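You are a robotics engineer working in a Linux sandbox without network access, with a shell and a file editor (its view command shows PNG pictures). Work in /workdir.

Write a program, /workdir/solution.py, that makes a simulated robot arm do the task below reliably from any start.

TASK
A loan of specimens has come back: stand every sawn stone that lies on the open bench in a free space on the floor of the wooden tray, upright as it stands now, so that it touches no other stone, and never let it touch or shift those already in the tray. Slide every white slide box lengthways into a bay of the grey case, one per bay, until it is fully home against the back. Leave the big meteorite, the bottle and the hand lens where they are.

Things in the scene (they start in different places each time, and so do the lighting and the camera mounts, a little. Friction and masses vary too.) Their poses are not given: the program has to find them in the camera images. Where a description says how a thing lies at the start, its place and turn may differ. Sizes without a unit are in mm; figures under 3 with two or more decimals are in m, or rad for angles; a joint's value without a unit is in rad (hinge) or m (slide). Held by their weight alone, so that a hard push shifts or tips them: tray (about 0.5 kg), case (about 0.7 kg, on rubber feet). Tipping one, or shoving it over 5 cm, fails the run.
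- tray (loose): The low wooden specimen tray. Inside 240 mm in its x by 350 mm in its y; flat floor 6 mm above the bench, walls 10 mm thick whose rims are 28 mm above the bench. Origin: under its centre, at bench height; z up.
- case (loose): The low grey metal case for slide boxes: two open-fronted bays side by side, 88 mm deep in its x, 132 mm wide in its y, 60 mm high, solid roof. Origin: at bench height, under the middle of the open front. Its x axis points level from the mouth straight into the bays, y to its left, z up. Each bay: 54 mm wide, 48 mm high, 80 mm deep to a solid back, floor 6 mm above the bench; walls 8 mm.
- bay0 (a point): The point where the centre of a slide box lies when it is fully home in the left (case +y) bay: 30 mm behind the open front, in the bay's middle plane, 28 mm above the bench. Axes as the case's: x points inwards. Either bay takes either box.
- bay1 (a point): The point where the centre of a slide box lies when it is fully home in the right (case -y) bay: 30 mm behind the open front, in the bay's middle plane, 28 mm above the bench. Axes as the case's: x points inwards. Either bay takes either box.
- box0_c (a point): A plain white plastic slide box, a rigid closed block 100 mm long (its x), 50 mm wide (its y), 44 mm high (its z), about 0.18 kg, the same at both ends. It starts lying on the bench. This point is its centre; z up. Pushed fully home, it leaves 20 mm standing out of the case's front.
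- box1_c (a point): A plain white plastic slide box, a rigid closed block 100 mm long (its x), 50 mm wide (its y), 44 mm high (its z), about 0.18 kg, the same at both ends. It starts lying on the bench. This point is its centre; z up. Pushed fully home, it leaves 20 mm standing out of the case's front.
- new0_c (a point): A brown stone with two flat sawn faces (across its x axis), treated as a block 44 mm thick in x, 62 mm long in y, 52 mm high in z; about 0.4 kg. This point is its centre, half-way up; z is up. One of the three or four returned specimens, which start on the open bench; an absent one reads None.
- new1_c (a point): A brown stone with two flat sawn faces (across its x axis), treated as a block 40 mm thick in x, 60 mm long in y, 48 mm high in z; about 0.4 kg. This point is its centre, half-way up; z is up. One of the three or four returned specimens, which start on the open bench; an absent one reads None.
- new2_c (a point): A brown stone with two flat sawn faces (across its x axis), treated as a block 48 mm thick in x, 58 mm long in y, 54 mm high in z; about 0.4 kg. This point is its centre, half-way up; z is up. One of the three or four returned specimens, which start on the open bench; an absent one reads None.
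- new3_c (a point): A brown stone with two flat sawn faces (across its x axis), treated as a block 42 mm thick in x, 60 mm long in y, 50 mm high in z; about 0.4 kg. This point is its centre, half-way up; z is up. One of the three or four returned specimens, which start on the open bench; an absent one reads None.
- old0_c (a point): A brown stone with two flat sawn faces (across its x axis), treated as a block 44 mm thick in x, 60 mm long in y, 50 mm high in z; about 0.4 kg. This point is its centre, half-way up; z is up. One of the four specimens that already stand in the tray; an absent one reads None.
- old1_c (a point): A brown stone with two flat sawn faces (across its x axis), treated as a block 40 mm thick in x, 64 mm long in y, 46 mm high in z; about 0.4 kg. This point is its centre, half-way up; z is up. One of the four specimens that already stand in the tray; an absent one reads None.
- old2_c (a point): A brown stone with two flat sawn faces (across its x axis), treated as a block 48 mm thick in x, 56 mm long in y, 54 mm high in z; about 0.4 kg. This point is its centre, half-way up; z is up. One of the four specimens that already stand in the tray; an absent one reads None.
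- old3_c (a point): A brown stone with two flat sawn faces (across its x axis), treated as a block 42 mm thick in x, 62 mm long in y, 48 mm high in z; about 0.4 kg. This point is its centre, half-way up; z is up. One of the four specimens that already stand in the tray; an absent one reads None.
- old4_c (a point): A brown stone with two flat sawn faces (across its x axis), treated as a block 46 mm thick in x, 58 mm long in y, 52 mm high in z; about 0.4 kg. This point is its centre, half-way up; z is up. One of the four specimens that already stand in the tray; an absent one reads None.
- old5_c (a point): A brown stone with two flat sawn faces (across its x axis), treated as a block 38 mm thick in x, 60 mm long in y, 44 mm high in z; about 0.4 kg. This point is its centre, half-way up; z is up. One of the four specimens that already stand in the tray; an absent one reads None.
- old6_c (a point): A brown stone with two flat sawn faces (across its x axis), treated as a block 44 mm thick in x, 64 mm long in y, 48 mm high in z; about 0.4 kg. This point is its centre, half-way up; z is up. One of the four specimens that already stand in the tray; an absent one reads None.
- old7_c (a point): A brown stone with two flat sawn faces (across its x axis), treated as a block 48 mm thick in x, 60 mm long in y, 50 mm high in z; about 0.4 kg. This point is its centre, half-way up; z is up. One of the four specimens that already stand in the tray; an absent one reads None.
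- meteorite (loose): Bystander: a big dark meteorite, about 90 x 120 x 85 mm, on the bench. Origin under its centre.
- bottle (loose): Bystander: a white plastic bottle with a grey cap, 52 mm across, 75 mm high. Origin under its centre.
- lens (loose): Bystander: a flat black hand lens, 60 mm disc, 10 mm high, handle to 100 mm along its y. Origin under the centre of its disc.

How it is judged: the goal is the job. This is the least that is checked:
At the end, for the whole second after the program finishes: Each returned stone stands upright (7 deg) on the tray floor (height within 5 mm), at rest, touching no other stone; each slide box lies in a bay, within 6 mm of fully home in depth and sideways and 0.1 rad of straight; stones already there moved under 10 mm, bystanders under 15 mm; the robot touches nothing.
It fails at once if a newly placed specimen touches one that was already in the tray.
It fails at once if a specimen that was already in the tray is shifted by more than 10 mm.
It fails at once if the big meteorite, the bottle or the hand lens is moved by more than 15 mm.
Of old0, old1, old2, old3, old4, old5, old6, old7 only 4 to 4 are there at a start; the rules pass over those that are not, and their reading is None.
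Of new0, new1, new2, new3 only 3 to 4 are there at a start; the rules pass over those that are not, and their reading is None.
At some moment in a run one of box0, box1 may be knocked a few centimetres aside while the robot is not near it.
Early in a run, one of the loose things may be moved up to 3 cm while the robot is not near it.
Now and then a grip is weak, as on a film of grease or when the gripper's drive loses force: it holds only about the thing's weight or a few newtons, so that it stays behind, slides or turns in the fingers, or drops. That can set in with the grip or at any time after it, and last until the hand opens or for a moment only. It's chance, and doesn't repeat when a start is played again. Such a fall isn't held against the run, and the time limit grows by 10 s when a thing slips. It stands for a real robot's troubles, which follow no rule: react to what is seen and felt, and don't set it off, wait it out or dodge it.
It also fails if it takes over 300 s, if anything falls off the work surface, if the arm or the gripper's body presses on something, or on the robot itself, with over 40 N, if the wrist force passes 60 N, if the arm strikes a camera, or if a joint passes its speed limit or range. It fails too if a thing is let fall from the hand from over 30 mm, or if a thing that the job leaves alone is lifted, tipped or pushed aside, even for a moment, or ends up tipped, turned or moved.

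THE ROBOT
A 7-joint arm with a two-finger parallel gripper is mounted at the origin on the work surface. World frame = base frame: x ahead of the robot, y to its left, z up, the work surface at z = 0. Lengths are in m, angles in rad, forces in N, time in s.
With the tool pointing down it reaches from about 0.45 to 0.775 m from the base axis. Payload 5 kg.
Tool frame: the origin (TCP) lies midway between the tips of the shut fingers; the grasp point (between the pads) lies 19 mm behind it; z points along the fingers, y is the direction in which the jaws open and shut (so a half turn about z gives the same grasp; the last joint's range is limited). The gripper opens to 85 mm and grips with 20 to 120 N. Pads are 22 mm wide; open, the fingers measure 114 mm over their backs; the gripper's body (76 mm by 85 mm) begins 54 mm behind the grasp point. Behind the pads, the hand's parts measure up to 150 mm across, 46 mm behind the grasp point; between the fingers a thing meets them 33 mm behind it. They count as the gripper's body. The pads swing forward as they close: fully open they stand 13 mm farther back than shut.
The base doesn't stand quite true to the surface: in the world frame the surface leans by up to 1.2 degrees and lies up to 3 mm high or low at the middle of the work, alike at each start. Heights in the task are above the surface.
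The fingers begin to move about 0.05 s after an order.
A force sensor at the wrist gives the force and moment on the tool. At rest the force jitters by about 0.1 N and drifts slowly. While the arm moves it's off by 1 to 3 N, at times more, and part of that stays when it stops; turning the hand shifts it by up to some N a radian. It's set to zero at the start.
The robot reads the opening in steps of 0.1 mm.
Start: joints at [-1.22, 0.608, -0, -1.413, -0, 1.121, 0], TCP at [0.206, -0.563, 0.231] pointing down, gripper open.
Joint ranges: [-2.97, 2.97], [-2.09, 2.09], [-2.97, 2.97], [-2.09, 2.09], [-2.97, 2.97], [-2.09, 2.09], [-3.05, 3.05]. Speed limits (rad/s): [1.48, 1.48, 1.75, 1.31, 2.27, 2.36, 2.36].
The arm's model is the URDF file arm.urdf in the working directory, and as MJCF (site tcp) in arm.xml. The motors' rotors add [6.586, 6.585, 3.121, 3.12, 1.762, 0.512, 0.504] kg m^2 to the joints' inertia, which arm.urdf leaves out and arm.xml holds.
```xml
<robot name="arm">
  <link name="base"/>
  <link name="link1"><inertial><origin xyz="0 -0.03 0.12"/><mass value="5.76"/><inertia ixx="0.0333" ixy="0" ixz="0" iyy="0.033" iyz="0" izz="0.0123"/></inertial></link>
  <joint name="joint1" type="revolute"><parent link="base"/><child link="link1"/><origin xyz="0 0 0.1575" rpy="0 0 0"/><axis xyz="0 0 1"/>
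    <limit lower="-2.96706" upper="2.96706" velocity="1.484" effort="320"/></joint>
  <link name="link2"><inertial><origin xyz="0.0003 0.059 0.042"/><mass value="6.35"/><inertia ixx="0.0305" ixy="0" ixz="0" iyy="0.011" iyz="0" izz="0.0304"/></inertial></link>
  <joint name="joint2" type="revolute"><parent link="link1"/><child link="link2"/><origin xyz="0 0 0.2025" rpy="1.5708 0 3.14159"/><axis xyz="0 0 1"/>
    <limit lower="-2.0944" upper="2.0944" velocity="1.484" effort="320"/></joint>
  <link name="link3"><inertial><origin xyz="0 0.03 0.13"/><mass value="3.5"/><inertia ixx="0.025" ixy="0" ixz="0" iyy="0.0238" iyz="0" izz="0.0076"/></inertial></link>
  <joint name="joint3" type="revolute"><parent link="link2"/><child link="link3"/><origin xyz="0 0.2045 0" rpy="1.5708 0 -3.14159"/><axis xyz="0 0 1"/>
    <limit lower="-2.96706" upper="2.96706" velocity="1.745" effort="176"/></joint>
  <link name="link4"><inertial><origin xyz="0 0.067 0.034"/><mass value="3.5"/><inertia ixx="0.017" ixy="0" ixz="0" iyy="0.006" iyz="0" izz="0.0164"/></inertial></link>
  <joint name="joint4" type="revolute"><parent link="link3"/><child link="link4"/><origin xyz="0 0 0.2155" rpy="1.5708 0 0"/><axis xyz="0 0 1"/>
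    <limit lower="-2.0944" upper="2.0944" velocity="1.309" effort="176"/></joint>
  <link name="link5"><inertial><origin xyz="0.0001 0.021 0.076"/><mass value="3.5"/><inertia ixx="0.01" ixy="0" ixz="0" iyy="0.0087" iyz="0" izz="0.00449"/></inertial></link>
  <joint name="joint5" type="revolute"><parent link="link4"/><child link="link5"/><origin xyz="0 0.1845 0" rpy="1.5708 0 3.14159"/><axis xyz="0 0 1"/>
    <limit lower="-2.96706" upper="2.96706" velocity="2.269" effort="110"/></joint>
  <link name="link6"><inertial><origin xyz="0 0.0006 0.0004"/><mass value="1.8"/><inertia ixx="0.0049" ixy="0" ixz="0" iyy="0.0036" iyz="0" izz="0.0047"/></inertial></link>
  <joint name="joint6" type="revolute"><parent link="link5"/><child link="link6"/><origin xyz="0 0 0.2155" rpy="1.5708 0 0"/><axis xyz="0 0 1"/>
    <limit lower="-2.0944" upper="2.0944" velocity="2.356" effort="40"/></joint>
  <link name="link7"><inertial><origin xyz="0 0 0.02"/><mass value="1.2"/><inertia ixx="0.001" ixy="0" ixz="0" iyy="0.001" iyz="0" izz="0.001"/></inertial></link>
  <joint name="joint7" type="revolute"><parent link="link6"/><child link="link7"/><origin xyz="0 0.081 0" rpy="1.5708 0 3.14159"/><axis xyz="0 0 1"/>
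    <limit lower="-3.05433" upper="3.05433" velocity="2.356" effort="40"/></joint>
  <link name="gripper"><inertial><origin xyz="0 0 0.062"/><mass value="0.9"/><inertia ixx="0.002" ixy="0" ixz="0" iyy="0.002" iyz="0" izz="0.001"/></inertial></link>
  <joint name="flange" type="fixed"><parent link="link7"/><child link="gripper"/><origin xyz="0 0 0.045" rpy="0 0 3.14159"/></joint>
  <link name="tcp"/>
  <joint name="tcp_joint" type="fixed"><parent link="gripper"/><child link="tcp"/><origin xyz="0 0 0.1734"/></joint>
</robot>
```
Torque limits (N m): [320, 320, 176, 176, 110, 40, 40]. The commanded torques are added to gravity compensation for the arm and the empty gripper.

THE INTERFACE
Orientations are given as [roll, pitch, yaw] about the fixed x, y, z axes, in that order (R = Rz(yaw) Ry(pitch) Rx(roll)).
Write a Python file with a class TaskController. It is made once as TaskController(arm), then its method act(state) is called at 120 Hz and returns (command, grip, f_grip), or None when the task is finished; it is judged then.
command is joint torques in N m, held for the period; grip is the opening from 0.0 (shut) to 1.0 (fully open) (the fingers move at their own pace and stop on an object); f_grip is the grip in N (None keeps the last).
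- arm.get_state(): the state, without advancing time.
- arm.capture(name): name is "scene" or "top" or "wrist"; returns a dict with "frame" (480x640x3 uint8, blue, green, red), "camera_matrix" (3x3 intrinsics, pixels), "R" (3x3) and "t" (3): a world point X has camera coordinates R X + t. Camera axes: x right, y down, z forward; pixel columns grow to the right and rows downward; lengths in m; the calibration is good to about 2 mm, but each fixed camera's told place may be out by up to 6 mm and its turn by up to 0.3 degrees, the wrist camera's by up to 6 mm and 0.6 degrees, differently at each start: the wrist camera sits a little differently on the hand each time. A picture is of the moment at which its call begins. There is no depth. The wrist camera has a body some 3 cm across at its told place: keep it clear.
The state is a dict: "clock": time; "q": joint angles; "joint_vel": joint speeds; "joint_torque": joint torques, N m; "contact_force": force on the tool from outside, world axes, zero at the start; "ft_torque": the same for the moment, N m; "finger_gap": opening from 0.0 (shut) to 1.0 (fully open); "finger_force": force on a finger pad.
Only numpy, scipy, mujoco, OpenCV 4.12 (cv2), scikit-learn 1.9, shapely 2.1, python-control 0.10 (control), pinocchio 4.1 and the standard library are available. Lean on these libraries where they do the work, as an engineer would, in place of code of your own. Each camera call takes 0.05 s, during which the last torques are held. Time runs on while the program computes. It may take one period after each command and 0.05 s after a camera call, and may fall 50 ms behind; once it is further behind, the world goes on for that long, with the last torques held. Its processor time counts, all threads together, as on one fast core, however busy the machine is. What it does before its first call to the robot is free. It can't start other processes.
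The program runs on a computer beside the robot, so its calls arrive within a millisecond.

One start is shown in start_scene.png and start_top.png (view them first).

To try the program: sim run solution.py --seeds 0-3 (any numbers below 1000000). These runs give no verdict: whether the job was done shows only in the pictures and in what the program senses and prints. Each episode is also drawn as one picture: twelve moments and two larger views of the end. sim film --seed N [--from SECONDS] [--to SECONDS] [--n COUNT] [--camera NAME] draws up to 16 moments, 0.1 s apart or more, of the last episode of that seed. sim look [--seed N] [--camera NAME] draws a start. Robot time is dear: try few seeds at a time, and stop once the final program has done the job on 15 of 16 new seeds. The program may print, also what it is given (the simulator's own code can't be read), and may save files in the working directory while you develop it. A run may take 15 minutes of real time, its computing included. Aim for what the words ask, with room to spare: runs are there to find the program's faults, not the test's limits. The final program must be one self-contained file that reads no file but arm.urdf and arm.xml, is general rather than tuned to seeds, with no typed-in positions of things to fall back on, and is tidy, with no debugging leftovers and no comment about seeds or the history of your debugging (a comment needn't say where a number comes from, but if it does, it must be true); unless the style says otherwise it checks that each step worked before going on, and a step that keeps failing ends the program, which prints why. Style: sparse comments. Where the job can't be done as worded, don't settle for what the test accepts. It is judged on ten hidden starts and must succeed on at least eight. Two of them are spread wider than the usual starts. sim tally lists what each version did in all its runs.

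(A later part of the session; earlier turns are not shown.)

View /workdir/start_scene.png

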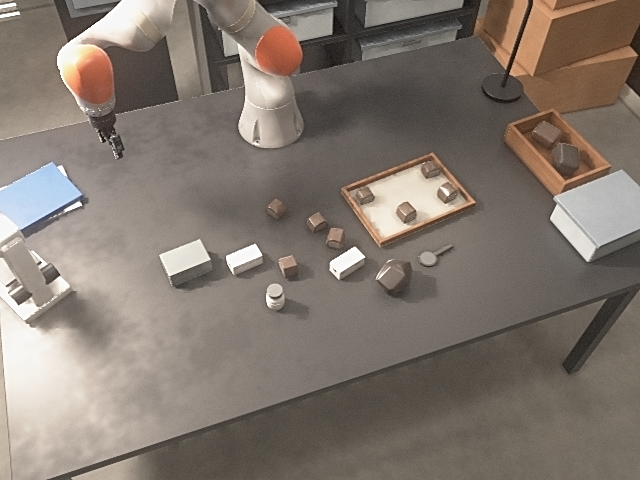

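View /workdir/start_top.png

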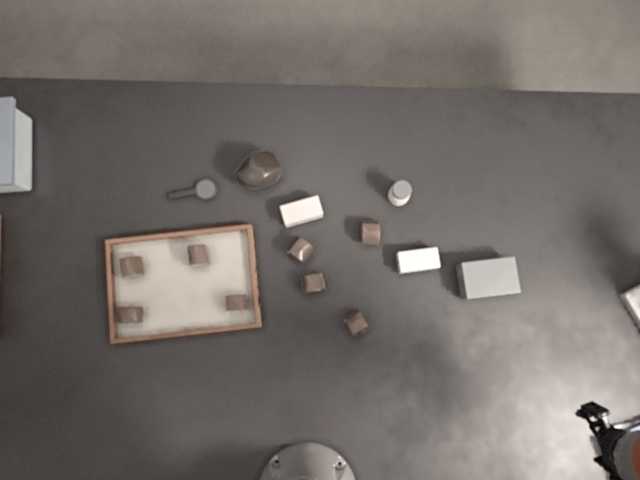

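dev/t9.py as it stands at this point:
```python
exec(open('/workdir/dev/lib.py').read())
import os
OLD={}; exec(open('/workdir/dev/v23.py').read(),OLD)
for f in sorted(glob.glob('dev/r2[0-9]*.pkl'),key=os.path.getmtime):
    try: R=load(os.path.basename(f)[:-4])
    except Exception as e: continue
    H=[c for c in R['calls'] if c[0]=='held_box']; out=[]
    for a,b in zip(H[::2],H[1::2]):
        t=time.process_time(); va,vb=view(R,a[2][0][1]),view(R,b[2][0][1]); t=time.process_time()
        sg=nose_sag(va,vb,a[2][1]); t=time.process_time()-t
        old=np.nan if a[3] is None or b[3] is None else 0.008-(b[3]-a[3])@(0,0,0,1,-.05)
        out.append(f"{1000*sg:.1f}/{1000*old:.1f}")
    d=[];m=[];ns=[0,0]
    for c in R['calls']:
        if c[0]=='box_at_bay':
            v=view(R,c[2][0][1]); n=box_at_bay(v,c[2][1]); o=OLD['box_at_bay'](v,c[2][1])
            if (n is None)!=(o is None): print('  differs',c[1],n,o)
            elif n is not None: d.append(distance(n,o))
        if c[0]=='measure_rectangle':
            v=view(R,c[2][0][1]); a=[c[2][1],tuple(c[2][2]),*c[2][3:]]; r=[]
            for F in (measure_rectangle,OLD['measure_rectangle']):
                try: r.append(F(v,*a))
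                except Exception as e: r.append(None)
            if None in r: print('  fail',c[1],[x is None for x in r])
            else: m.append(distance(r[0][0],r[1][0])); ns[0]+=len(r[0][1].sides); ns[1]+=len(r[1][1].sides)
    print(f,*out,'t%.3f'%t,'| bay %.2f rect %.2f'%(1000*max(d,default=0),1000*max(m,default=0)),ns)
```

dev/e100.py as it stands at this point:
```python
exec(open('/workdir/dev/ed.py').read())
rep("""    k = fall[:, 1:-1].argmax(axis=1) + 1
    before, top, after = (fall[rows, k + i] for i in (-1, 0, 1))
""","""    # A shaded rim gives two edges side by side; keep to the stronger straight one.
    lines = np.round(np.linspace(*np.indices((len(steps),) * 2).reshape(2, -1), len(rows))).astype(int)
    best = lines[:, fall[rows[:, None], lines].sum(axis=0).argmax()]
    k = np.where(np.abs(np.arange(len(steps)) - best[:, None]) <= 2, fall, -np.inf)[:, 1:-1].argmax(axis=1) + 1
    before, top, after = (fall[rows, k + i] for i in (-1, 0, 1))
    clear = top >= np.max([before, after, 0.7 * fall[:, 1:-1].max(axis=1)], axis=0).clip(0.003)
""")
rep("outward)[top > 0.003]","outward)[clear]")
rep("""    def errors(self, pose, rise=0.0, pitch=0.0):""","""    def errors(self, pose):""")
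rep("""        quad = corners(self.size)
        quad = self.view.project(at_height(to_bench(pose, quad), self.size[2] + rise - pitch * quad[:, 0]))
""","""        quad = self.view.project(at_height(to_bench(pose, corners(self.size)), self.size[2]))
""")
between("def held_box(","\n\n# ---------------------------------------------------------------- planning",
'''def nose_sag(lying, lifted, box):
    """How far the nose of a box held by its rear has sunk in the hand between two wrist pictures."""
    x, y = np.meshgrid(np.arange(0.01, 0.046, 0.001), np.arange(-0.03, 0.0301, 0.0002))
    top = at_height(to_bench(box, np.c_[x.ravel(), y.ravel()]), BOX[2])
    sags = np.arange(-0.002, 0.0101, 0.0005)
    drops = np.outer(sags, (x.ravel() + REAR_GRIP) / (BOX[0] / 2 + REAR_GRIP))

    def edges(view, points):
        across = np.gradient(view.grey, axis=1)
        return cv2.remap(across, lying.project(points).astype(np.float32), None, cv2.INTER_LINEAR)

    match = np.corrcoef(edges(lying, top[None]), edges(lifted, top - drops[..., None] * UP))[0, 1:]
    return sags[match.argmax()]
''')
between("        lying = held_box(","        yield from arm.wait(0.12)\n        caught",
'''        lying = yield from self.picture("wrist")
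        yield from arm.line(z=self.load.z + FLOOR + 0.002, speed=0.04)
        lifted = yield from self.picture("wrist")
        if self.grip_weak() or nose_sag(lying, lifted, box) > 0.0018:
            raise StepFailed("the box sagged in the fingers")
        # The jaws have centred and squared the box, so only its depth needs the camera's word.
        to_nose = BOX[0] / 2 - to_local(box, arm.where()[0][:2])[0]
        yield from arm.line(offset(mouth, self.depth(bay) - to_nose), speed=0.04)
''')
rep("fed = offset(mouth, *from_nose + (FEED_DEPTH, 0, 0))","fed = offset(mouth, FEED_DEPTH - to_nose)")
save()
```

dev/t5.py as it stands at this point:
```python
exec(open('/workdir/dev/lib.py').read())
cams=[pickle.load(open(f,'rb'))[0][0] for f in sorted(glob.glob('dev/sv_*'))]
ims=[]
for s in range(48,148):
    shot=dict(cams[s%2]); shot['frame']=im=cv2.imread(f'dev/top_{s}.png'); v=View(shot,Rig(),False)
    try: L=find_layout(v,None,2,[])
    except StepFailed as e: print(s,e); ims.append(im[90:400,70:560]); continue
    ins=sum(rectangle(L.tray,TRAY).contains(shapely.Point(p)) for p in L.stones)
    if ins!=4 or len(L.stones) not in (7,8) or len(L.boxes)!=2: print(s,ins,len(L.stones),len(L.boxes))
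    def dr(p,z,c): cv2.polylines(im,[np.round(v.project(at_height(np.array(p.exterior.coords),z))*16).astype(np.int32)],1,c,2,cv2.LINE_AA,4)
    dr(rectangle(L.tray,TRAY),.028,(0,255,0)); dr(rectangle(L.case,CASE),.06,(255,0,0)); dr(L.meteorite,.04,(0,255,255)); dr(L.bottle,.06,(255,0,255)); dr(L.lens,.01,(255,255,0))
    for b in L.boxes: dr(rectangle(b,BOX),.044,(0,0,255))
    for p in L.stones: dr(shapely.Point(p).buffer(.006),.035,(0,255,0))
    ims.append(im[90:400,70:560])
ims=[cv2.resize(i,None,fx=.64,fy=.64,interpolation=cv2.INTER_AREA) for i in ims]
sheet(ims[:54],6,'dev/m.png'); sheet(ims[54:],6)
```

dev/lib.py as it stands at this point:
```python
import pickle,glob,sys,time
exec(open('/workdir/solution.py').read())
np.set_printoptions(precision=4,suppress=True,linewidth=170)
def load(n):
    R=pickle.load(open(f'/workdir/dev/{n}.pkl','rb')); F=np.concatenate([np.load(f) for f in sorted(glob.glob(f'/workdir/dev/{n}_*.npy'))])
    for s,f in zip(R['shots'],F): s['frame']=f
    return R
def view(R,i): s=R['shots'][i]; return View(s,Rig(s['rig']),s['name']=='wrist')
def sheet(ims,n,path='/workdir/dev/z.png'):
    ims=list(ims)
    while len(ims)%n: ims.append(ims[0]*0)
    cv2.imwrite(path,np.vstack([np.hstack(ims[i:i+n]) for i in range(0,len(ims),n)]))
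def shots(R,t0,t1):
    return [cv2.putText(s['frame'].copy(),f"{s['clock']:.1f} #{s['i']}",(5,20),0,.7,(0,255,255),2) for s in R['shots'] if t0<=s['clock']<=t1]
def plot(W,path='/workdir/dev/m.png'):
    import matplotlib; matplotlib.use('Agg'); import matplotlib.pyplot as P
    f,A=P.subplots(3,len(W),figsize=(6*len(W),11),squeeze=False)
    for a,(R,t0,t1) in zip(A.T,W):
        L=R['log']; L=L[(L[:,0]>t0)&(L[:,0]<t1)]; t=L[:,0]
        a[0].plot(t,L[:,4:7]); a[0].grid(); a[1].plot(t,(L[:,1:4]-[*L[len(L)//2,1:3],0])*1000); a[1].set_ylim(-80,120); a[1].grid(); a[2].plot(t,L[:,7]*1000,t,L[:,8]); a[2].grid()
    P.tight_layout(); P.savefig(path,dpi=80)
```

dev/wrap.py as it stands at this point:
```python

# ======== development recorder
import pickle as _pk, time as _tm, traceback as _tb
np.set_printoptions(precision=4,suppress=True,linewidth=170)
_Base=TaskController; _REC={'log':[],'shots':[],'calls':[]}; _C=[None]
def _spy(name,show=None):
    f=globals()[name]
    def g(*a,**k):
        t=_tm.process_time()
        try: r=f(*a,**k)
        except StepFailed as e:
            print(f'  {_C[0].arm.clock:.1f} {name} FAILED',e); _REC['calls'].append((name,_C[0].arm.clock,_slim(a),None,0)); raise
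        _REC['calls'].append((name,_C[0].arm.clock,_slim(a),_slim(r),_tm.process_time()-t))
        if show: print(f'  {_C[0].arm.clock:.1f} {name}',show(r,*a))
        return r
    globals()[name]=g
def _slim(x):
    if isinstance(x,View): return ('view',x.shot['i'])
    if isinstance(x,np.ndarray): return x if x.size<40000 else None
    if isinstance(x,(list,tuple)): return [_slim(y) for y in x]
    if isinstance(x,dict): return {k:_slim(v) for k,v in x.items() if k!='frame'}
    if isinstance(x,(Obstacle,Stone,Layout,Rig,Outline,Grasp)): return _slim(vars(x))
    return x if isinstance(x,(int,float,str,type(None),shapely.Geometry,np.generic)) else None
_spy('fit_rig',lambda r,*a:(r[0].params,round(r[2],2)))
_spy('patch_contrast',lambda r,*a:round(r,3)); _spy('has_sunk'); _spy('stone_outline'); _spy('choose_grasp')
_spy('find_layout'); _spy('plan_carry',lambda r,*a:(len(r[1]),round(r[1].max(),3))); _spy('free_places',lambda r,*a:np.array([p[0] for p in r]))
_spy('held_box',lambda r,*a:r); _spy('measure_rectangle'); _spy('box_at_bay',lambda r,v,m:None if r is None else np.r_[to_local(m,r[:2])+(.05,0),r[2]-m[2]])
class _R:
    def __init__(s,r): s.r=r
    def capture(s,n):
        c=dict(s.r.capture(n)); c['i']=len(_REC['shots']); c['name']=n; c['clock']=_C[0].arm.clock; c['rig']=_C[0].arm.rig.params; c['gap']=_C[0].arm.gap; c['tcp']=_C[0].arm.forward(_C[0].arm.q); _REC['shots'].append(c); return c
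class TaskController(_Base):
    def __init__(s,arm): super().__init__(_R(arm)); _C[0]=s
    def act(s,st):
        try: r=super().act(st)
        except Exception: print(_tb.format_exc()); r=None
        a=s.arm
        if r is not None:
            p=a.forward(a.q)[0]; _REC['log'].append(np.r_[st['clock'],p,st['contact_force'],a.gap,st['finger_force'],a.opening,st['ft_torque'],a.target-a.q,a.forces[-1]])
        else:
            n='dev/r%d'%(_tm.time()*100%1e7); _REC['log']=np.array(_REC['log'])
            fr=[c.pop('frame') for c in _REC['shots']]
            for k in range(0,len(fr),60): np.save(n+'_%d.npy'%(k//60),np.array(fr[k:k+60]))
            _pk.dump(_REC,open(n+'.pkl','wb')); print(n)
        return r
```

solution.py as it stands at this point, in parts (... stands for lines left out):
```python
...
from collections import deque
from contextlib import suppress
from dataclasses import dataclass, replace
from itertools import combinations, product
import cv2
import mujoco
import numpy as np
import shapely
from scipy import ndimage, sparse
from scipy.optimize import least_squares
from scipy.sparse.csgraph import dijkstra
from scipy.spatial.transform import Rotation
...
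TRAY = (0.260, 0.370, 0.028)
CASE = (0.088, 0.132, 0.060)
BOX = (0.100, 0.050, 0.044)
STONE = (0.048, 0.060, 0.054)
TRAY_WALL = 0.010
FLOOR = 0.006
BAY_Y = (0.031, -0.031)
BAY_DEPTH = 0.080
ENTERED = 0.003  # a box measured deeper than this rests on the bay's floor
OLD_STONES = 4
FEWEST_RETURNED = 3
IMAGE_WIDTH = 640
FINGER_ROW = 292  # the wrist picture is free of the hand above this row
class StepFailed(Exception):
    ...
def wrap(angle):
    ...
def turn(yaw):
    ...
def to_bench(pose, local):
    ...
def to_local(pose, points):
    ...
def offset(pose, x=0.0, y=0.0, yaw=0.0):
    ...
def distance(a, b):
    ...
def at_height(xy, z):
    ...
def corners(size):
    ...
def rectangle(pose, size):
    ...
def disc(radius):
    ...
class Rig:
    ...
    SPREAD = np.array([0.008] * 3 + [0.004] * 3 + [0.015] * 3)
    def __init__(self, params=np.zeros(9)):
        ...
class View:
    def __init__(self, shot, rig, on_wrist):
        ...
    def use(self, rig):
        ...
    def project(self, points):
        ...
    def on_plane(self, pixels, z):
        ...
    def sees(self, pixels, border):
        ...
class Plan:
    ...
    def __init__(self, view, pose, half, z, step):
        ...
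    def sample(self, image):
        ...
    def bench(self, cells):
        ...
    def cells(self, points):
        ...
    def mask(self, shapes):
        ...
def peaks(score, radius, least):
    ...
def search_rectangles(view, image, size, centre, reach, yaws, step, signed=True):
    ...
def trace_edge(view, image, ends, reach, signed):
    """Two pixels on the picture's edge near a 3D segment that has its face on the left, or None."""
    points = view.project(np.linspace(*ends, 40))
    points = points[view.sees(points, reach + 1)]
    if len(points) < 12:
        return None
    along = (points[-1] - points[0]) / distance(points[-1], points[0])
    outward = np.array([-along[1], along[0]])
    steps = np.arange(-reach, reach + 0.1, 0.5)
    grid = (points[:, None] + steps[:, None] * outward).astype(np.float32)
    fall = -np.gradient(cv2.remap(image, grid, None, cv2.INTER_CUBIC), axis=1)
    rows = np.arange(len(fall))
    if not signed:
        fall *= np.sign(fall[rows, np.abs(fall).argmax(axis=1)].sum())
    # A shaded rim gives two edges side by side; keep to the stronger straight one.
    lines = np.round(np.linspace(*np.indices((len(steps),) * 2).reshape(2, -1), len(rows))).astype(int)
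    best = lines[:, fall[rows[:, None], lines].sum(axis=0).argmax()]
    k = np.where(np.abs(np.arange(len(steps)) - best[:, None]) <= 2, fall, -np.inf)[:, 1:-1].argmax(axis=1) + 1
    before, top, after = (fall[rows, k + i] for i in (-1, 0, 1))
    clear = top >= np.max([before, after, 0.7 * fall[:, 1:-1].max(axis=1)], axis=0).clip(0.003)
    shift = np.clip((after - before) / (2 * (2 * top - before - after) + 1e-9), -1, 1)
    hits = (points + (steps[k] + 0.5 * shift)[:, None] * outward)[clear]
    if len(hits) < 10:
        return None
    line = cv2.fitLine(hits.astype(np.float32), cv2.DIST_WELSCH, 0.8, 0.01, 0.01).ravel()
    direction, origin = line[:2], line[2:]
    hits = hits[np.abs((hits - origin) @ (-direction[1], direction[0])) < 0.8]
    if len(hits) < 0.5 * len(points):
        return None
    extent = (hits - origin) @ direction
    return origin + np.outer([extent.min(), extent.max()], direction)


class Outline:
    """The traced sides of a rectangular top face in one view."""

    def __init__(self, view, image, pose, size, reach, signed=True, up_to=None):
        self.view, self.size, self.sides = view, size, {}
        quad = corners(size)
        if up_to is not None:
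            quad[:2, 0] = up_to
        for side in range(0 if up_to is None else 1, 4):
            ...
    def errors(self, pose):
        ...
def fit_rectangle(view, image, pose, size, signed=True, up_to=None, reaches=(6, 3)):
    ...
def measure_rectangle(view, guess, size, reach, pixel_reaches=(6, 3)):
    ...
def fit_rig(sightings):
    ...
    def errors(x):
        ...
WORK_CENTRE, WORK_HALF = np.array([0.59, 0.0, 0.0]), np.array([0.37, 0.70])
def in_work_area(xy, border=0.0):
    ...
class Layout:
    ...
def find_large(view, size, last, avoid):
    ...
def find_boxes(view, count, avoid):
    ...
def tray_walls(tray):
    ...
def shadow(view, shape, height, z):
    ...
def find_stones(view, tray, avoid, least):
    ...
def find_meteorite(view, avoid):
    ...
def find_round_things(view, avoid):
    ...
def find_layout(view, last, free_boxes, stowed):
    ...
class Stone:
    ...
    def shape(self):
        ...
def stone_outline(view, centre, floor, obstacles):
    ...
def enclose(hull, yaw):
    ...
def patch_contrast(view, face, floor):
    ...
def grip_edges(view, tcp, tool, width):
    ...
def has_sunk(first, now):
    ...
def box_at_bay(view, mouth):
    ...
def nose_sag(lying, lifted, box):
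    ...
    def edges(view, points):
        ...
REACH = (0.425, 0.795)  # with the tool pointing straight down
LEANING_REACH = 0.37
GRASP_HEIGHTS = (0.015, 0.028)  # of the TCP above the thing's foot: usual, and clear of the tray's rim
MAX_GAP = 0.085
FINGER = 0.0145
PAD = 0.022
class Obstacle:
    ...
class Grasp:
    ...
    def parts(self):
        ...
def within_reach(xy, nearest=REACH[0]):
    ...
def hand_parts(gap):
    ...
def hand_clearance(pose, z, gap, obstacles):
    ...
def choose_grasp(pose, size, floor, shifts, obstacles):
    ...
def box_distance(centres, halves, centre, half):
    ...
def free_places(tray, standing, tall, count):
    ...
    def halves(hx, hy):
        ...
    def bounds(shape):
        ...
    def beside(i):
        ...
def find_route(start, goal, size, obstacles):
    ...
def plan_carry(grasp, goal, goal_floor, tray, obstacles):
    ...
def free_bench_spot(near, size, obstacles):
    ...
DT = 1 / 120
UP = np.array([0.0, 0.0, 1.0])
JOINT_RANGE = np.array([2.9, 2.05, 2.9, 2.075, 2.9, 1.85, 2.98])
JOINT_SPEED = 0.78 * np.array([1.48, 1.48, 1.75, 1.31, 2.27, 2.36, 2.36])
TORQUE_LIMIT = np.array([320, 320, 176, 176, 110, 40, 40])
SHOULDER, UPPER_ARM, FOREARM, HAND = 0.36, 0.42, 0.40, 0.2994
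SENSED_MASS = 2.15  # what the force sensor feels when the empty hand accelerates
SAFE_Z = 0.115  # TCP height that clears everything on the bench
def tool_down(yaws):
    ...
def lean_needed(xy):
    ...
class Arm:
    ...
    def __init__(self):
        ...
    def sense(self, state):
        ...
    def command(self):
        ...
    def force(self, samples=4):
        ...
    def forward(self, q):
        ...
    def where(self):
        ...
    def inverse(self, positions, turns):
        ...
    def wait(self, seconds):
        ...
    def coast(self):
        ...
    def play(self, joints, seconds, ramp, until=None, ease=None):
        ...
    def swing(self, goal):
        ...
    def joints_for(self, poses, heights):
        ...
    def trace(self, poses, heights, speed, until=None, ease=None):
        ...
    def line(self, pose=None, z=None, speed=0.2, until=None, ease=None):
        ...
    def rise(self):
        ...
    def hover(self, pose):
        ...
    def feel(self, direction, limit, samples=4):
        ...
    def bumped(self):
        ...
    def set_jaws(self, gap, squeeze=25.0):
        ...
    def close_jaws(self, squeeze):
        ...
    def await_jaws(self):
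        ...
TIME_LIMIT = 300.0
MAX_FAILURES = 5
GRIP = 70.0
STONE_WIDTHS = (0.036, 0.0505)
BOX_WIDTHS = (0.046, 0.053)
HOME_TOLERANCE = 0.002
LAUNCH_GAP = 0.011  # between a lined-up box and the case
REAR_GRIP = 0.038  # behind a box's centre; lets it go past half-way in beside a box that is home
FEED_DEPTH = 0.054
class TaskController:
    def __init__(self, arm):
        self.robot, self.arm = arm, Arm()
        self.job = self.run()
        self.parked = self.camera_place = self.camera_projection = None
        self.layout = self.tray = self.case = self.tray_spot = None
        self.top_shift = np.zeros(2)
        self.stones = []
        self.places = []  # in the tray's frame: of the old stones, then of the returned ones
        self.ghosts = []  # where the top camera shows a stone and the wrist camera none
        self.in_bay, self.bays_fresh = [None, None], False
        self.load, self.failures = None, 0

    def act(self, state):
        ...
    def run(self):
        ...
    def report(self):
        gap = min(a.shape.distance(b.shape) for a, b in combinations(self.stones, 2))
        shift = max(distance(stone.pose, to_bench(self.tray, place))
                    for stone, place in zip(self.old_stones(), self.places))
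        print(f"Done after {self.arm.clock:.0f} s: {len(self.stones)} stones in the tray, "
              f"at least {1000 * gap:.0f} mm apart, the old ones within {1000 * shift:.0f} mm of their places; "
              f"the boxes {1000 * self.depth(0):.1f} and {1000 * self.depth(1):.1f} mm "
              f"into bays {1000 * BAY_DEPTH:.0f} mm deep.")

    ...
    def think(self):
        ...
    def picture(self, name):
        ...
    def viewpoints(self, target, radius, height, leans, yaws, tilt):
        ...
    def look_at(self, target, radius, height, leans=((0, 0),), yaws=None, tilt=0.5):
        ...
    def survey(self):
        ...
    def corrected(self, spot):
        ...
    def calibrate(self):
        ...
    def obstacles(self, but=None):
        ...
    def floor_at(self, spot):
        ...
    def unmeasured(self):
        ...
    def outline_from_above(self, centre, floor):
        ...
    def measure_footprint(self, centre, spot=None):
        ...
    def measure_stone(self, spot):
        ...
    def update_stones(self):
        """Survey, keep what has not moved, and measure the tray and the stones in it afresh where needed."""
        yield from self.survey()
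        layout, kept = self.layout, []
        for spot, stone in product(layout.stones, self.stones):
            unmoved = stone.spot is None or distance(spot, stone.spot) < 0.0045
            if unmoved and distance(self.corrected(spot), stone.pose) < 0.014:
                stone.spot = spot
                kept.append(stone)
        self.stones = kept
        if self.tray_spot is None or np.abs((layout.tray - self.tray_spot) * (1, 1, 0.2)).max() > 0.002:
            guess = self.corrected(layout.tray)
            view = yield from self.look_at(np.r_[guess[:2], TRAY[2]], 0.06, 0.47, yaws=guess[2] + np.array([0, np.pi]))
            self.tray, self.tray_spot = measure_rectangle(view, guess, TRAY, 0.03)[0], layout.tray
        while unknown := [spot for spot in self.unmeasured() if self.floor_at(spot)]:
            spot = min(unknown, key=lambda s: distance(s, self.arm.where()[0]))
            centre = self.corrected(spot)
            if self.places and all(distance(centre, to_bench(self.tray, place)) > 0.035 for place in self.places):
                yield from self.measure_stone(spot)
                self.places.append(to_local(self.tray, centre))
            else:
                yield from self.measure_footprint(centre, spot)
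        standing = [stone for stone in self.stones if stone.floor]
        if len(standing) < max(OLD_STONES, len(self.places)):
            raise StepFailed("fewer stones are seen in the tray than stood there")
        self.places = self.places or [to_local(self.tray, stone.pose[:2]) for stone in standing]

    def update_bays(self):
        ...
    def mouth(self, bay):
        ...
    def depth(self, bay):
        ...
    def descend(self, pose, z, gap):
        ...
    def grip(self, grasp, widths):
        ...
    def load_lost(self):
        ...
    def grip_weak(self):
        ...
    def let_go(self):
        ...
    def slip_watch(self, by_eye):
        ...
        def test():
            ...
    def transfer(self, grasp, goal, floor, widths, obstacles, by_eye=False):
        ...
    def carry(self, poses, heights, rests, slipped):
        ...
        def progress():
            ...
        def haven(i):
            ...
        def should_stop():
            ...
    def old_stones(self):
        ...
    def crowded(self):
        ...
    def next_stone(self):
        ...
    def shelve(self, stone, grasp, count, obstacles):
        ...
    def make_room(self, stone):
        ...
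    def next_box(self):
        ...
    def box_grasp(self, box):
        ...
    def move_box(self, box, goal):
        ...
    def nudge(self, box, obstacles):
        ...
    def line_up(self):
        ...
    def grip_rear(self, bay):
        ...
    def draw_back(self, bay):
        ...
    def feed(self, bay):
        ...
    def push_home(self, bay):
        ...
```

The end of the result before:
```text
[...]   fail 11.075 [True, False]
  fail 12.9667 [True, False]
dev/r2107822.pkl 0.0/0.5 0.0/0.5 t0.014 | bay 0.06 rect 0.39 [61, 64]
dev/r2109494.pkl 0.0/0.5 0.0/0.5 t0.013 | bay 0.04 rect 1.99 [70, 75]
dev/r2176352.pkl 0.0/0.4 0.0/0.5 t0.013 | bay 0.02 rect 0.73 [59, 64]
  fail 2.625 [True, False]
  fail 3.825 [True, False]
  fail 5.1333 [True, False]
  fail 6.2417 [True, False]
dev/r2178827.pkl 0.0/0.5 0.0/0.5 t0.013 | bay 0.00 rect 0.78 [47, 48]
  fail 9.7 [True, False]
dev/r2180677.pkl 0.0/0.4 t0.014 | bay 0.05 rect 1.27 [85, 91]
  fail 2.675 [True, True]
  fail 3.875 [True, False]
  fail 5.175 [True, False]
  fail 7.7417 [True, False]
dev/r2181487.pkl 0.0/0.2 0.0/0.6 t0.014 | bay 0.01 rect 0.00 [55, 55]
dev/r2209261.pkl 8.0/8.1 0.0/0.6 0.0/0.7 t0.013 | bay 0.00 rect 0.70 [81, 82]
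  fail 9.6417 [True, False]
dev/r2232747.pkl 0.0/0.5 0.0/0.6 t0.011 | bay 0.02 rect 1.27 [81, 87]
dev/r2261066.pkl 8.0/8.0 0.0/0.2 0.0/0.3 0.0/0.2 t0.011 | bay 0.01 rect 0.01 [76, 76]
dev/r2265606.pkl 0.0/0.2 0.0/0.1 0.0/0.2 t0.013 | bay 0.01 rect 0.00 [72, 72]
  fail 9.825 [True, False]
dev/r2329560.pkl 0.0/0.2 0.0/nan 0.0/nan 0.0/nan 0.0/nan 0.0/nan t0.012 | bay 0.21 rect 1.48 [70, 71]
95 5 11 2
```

```bash
cd /workdir && cat > dev/e101.py <<'EOF'
exec(open('/workdir/dev/ed.py').read())
between("    # A shaded rim gives two edges side by side","\n\nclass Outline",
'''    # A shaded rim can give two equal edges side by side; the second try favours the outer one.
    for favour in (0.0, 0.12):
        k = (fall * np.exp(favour * steps))[:, 1:-1].argmax(axis=1) + 1
        before, top, after = (fall[rows, k + i] for i in (-1, 0, 1))
        shift = np.clip((after - before) / (2 * (2 * top - before - after) + 1e-9), -1, 1)
        hits = (points + (steps[k] + 0.5 * shift)[:, None] * outward)[top > (0.02 if favour else 0.003)]
        if len(hits) >= 10:
            line = cv2.fitLine(hits.astype(np.float32), cv2.DIST_WELSCH, 0.8, 0.01, 0.01).ravel()
            direction, origin = line[:2], line[2:]
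            hits = hits[np.abs((hits - origin) @ (-direction[1], direction[0])) < 0.8]
            if len(hits) >= 0.5 * len(points):
                extent = (hits - origin) @ direction
                return origin + np.outer([extent.min(), extent.max()], direction)
    return None
''')
save()
EOF
python dev/e101.py; python dev/t9.py; python dev/t5.py
cat > dev/t10.py <<'EOF'
exec(open('/workdir/dev/lib.py').read())
R=load('r2329560')
for c in R['calls']:
    if c[0]=='held_box':
        v=view(R,c[2][0][1]); pose,rise=c[2][1:]
        print(list(Outline(v,v.grey,pose,(*BOX[:2],BOX[2]+rise),10).sides),end=' ')
EOF
python dev/t10.py
```

```text
dev/r2104476.pkl 10.0/8.0 0.0/0.4 0.0/0.5 t0.011 | bay 0.00 rect 0.00 [78, 78]
dev/r2105397.pkl 0.0/0.4 0.0/-0.2 t0.013 | bay 0.00 rect 0.00 [66, 66]
  fail 10.0583 [True, True]
dev/r2107822.pkl 0.0/0.5 0.0/0.5 t0.015 | bay 0.00 rect 0.00 [70, 70]
dev/r2109494.pkl 0.0/0.5 0.0/0.5 t0.013 | bay 0.00 rect 0.00 [75, 75]
dev/r2176352.pkl 0.0/0.4 0.0/0.5 t0.012 | bay 0.00 rect 0.00 [64, 64]
dev/r2178827.pkl 0.0/0.5 0.0/0.5 t0.016 | bay 0.00 rect 0.00 [64, 64]
dev/r2180677.pkl 0.0/0.4 t0.013 | bay 0.00 rect 0.00 [94, 94]
  fail 2.675 [True, True]
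dev/r2181487.pkl 0.0/0.2 0.0/0.6 t0.012 | bay 0.00 rect 0.00 [64, 64]
dev/r2209261.pkl 8.0/8.1 0.0/0.6 0.0/0.7 t0.012 | bay 0.00 rect 0.00 [82, 82]
dev/r2232747.pkl 0.0/0.5 0.0/0.6 t0.012 | bay 0.00 rect 0.00 [90, 90]
dev/r2261066.pkl 8.0/8.0 0.0/0.2 0.0/0.3 0.0/0.2 t0.012 | bay 0.00 rect 0.00 [76, 76]
dev/r2265606.pkl 0.0/0.2 0.0/0.1 0.0/0.2 t0.012 | bay 0.00 rect 0.00 [72, 72]
dev/r2329560.pkl 0.0/0.2 0.0/nan 0.0/nan 0.0/nan 0.0/nan 0.0/nan t0.015 | bay 0.00 rect 0.00 [74, 74]
[0, 1, 3] [0, 1, 3] [0, 1, 3] [0, 1, 3] [0, 1, 3] [0, 1, 3] [0, 1, 3] [0, 1, 3] [0, 1, 3] [0, 1, 3] [0, 1, 3] [0, 1, 3]
```

```bash
cd /workdir && cat > dev/e102.py <<'EOF'
exec(open('/workdir/dev/ed.py').read())
rep("""        self.places = self.places or [to_local(self.tray, stone.pose[:2]) for stone in standing]
""","""        if not self.places:
            self.places = [to_local(self.tray, stone.pose[:2]) for stone in standing]
            self.old_spots = to_local(layout.tray, [stone.spot for stone in standing])
""")
rep("""        shift = max(distance(stone.pose, to_bench(self.tray, place))
                    for stone, place in zip(self.old_stones(), self.places))
""","""        shift = max(min(distance(first, spot) for spot in self.layout.stones)
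                    for first in to_bench(self.layout.tray, self.old_spots))
""")
rep("the old ones within {1000 * shift:.0f} mm","the old ones within {1000 * shift:.1f} mm")
rep("""        self.ghosts = []  # where""","""        self.old_spots = None  # in the tray's frame: where the top camera first saw the old stones
        self.ghosts = []  # where""")
save()
EOF
python dev/e102.py; md5sum solution.py; sim run solution.py --seeds 203-207
```

```text
da431ee882161dd32712c14775bbe948  solution.py
seed 203: ran (180.68 s, 2.24 s of it while the program computed)
  peaks (forces smoothed over 0.04 s; joint_speed as a share of its limit): {'wrist_N': 15.43, 'joint_speed': 0.78}
  printed:
    49 s: the load slipped in the fingers
    112 s: the grip is weak; setting the load down to grip it again
    Done after 179 s: 8 stones in the tray, at least 23 mm apart, the old ones within 2.5 mm of their places; the boxes 80.0 and 80.2 mm into bays 80 mm deep.
seed 204: ran (169.2 s, 1.86 s of it while the program computed)
  peaks (forces smoothed over 0.04 s; joint_speed as a share of its limit): {'wrist_N': 16.75, 'joint_speed': 0.79}
  printed:
    101 s: the grip is weak; setting the load down to grip it again
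    Done after 168 s: 8 stones in the tray, at least 11 mm apart, the old ones within 2.5 mm of their places; the boxes 80.1 and 80.2 mm into bays 80 mm deep.
seed 205: ran (153.79 s, 1.77 s of it while the program computed)
  peaks (forces smoothed over 0.04 s; joint_speed as a share of its limit): {'wrist_N': 16.51, 'joint_speed': 0.78}
  printed:
    Done after 152 s: 8 stones in the tray, at least 12 mm apart, the old ones within 2.4 mm of their places; the boxes 80.2 and 80.2 mm into bays 80 mm deep.
seed 206: ran (166.63 s, 1.78 s of it while the program computed)
  peaks (forces smoothed over 0.04 s; joint_speed as a share of its limit): {'wrist_N': 16.13, 'joint_speed': 0.79}
  printed:
    144 s: the box sagged in the fingers
    Done after 165 s: 8 stones in the tray, at least 16 mm apart, the old ones within 2.4 mm of their places; the boxes 80.9 and 81.1 mm into bays 80 mm deep.
seed 207: ran (149.32 s, 1.95 s of it while the program computed)
  peaks (forces smoothed over 0.04 s; joint_speed as a share of its limit): {'wrist_N': 15.66, 'joint_speed': 0.79}
  printed:
    Done after 148 s: 8 stones in the tray, at least 21 mm apart, the old ones within 2.5 mm of their places; the boxes 80.0 and 80.0 mm into bays 80 mm deep.
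seed 203 drawn, picture: /workdir/pics/film_29_203.png
seed 204 drawn, picture: /workdir/pics/film_29_204.png
seed 205 drawn, picture: /workdir/pics/film_29_205.png
seed 206 drawn, picture: /workdir/pics/film_29_206.png
seed 207 drawn, picture: /workdir/pics/film_29_207.png
5 run
```

```bash
cd /workdir && cat > dev/ends.py <<'EOF'
import cv2,sys,glob,numpy as np,os
ims=[]
for s in sys.argv[1:]:
    f=max(glob.glob(f'/workdir/pics/film_*_{s}.png'),key=os.path.getmtime); im=cv2.imread(f)
    a=np.hstack([cv2.resize(im[:225,:300],(400,300),interpolation=cv2.INTER_CUBIC),im[755:1055,600:1200]])
    ims.append(cv2.putText(a,s,(410,290),0,.8,(0,255,255),2))
if len(ims)%2: ims.append(ims[0]*0)
cv2.imwrite('/workdir/dev/z.png',np.vstack([np.hstack(ims[i:i+2]) for i in range(0,len(ims),2)]))
EOF
python dev/ends.py 203 204 205 206 207
```

View /workdir/dev/z.png

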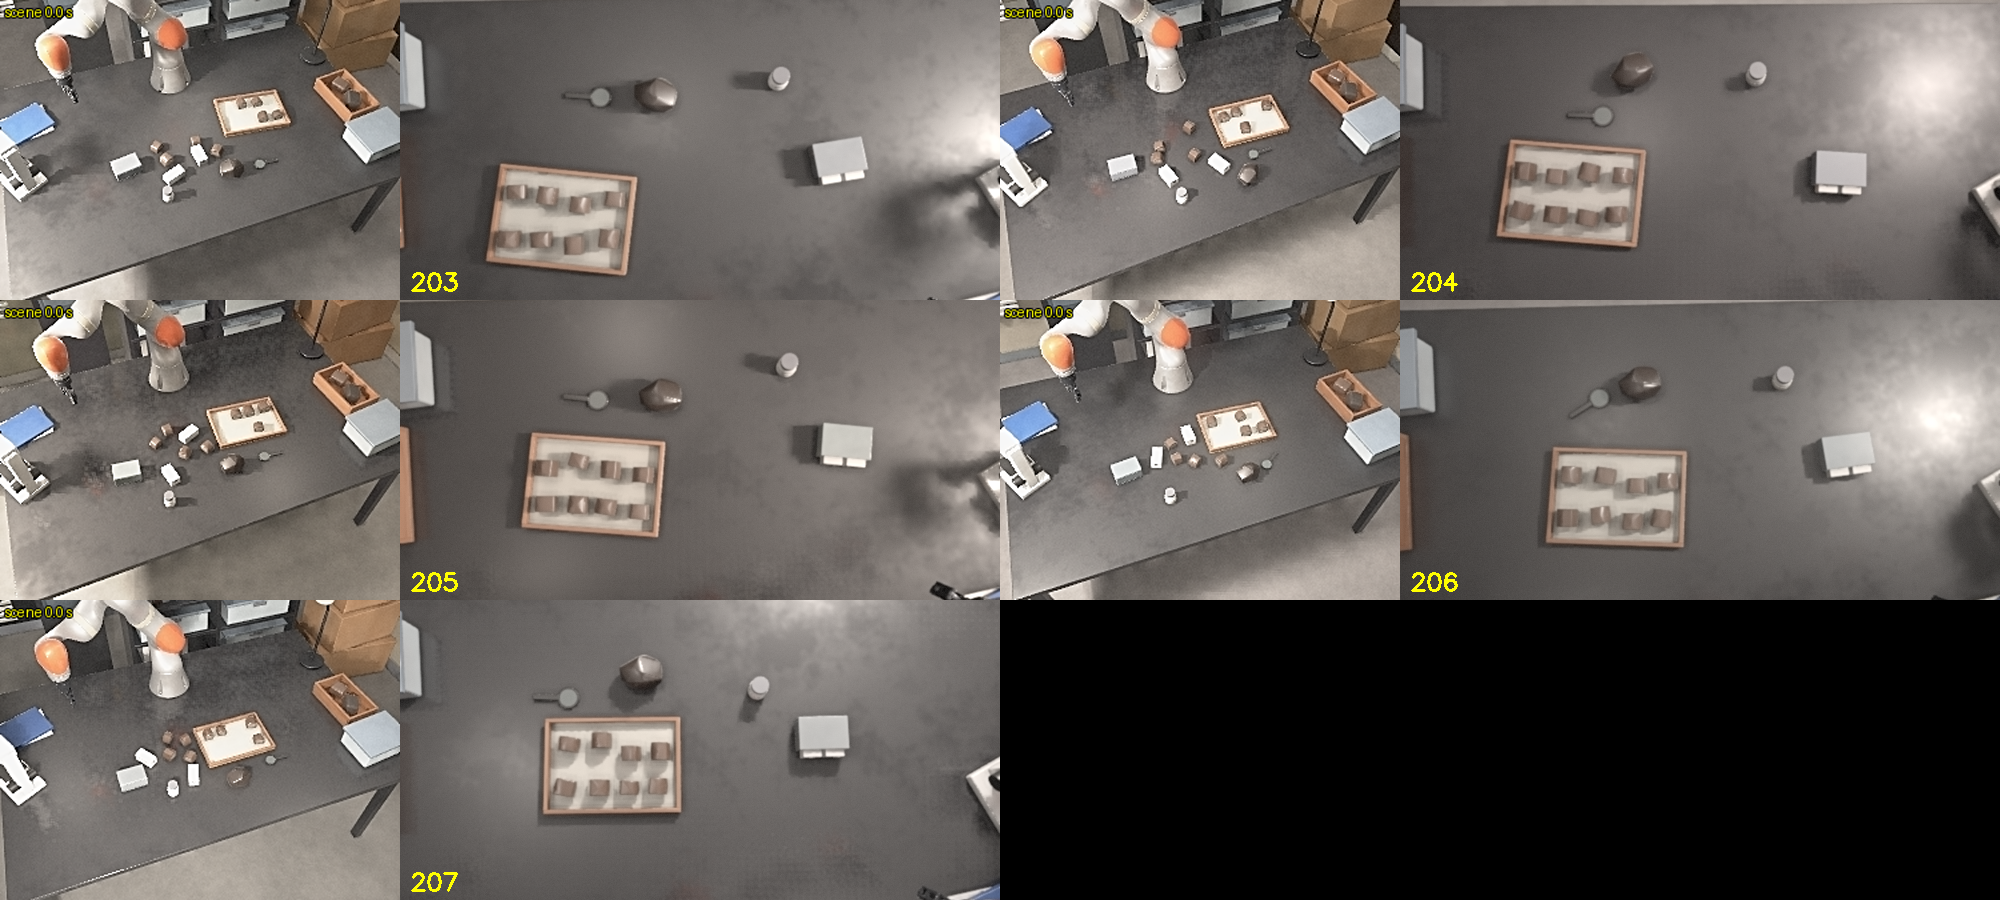

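```bash
cd /workdir && sim run solution.py --seeds 208-211 | grep -v drawn; python dev/ends.py 208 209 210 211
```

View /workdir/dev/z.png

```text
seed 208: ran (139.15 s, 1.67 s of it while the program computed)
  peaks (forces smoothed over 0.04 s; joint_speed as a share of its limit): {'wrist_N': 16.13, 'joint_speed': 0.79}
  printed:
    89 s: the box is not lined up with its bay
    101 s: the box is not lined up with its bay
    113 s: the box is not lined up with its bay
    126 s: the box is not lined up with its bay
    138 s: the box is not lined up with its bay
    Giving up in next_box: it keeps failing.
seed 209: ran (118.72 s, 1.77 s of it while the program computed)
  peaks (forces smoothed over 0.04 s; joint_speed as a share of its limit): {'wrist_N': 16.37, 'joint_speed': 0.78}
  printed:
    105 s: there is no room in front of the case
    108 s: there is no room in front of the case
    111 s: there is no room in front of the case
    114 s: there is no room in front of the case
    117 s: there is no room in front of the case
    Giving up in next_box: it keeps failing.
seed 210: ran (171.31 s, 1.68 s of it while the program computed)
  peaks (forces smoothed over 0.04 s; joint_speed as a share of its limit): {'wrist_N': 17.77, 'joint_speed': 0.78}
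  printed:
    115 s: the box sagged in the fingers
    Done after 170 s: 8 stones in the tray, at least 19 mm apart, the old ones within 0.0 mm of their places; the boxes 81.0 and 81.1 mm into bays 80 mm deep.
seed 211: ran (147.9 s, 1.96 s of it while the program computed)
  peaks (forces smoothed over 0.04 s; joint_speed as a share of its limit): {'wrist_N': 14.2, 'joint_speed': 0.79}
  printed:
    29 s: the grip is weak; setting the load down to grip it again
    98 s: the box is not lined up with its bay
    110 s: the box is not lined up with its bay
    122 s: the box is not lined up with its bay
    135 s: the box is not lined up with its bay
    147 s: the box is not lined up with its bay
    Giving up in next_box: it keeps failing.
4 run
```

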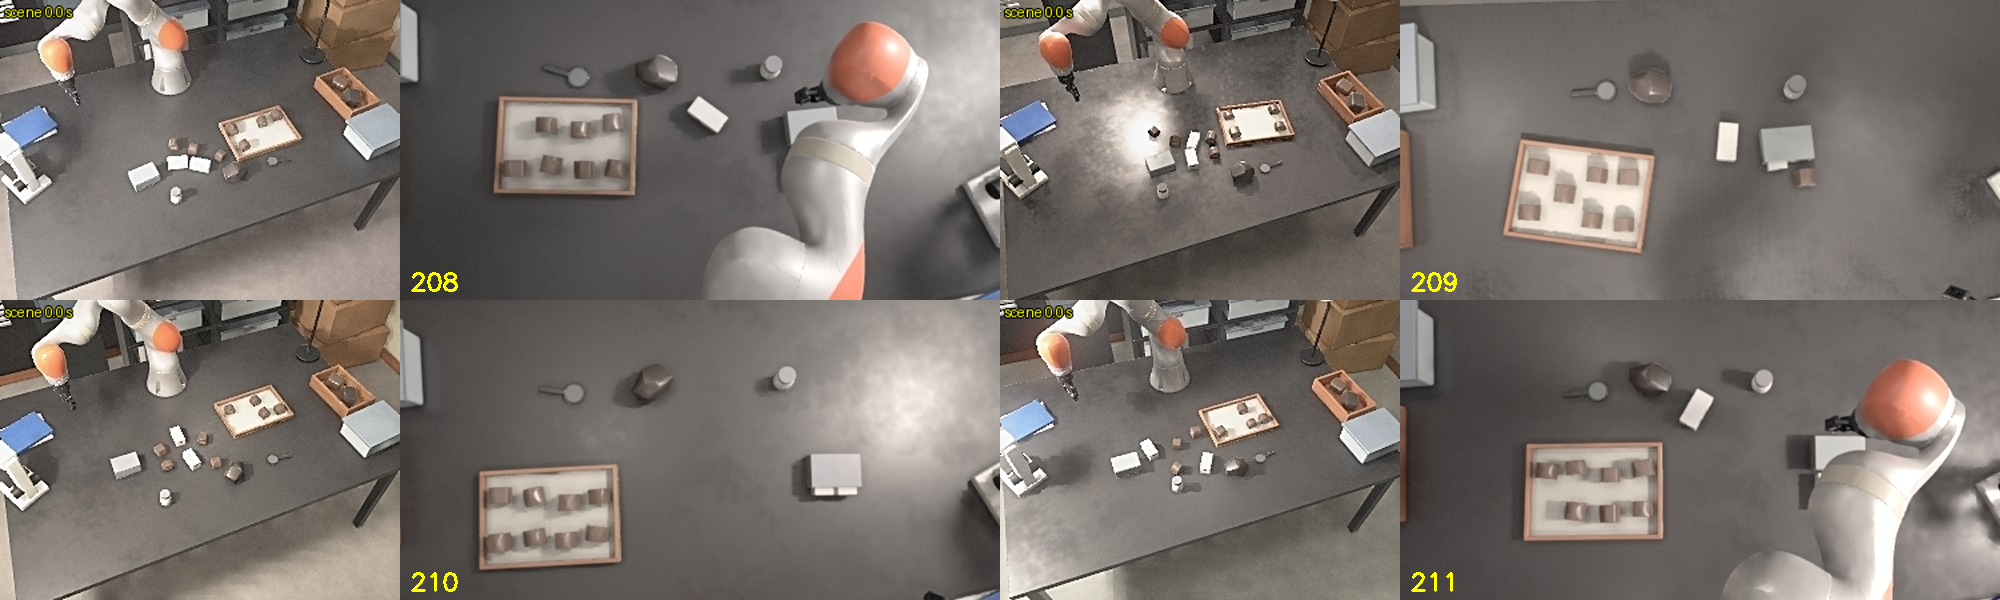

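```bash
cd /workdir && sed -i "s/_spy('held_box',lambda r,\*a:r)/_spy('nose_sag',lambda r,*a:round(r,4))/" dev/wrap.py && cat solution.py dev/wrap.py > dev/rec.py && sim run dev/rec.py --seeds 208,209,211 | grep -v "plan_carry\|free_places"
```

```text
seed 208: ran (141.12 s, 1.82 s of it while the program computed)
  peaks (forces smoothed over 0.04 s; joint_speed as a share of its limit): {'wrist_N': 12.31, 'joint_speed': 0.79}
  printed:
      12.5 fit_rig (array([ 0.0019,  0.0006,  0.0051,  0.0029, -0.0009, -0.0048, -0.0203,  0.    , -0.0002]), np.float64(0.1))
      23.3 patch_contrast 0.055
      24.4 patch_contrast -0.011
      41.2 patch_contrast 0.086
      59.0 patch_contrast -0.008
      60.2 patch_contrast 0.105
      76.5 box_at_bay None
      76.5 box_at_bay None
      89.7 box_at_bay None
      89.7 box_at_bay None
    90 s: the box is not lined up with its bay
      102.1 box_at_bay None
      102.1 box_at_bay None
    102 s: the box is not lined up with its bay
      114.6 box_at_bay None
      114.6 box_at_bay None
    115 s: the box is not lined up with its bay
      127.2 box_at_bay None
      127.2 box_at_bay None
    127 s: the box is not lined up with its bay
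      139.7 box_at_bay None
      139.7 box_at_bay None
    140 s: the box is not lined up with its bay
    Giving up in next_box: it keeps failing.
    dev/r2405005
seed 209: ran (118.05 s, 1.82 s of it while the program computed)
  peaks (forces smoothed over 0.04 s; joint_speed as a share of its limit): {'wrist_N': 28.52, 'joint_speed': 0.78}
  printed:
      12.7 fit_rig (array([ 0.0025, -0.0007, -0.0032, -0.0012,  0.0012, -0.0039, -0.0214, -0.0011, -0.0007]), np.float64(0.12))
      23.7 patch_contrast 0.128
      40.1 patch_contrast 0.12
      56.0 patch_contrast 0.116
      72.3 box_at_bay None
      72.3 box_at_bay None
      85.8 box_at_bay [-0.0103 -0.0005 -0.0009]
      85.8 box_at_bay None
      90.1 nose_sag 0.0
      95.7 box_at_bay [ 0.0533 -0.0003  0.0007]
      95.7 box_at_bay None
      103.0 box_at_bay [ 0.0801 -0.0005 -0.0037]
      103.0 box_at_bay None
    105 s: there is no room in front of the case
      106.1 box_at_bay [ 0.0801 -0.0001  0.    ]
      106.1 box_at_bay None
    108 s: there is no room in front of the case
      109.1 box_at_bay [ 0.0801 -0.0001  0.0046]
      109.1 box_at_bay None
    111 s: there is no room in front of the case
      112.1 box_at_bay [ 0.0802 -0.0005 -0.0041]
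      112.1 box_at_bay None
    114 s: there is no room in front of the case
      115.1 box_at_bay [ 0.0801 -0.0001  0.0023]
      115.1 box_at_bay None
    117 s: there is no room in front of the case
    Giving up in next_box: it keeps failing.
    dev/r2403941
seed 211: ran (135.97 s, 1.84 s of it while the program computed)
  peaks (forces smoothed over 0.04 s; joint_speed as a share of its limit): {'wrist_N': 16.11, 'joint_speed': 0.79}
  printed:
      12.6 fit_rig (array([-0.0027, -0.0013,  0.0056, -0.0003, -0.0027, -0.0016, -0.0204,  0.0018,  0.0007]), np.float64(0.09))
      23.1 patch_contrast -0.004
      24.3 patch_contrast 0.039
      40.1 patch_contrast 0.065
      57.3 patch_contrast 0.1
      72.8 box_at_bay None
      72.8 box_at_bay None
      86.2 box_at_bay None
      86.2 box_at_bay None
    86 s: the box is not lined up with its bay
      98.2 box_at_bay None
      98.2 box_at_bay None
    98 s: the box is not lined up with its bay
      110.2 box_at_bay None
      110.2 box_at_bay None
    110 s: the box is not lined up with its bay
      122.6 box_at_bay None
      122.6 box_at_bay None
    123 s: the box is not lined up with its bay
      134.6 box_at_bay None
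      134.6 box_at_bay None
    135 s: the box is not lined up with its bay
    Giving up in next_box: it keeps failing.
    dev/r2405099
seed 208 drawn, picture: /workdir/pics/film_36_208.png
seed 209 drawn, picture: /workdir/pics/film_36_209.png
seed 211 drawn, picture: /workdir/pics/film_36_211.png
3 run
```

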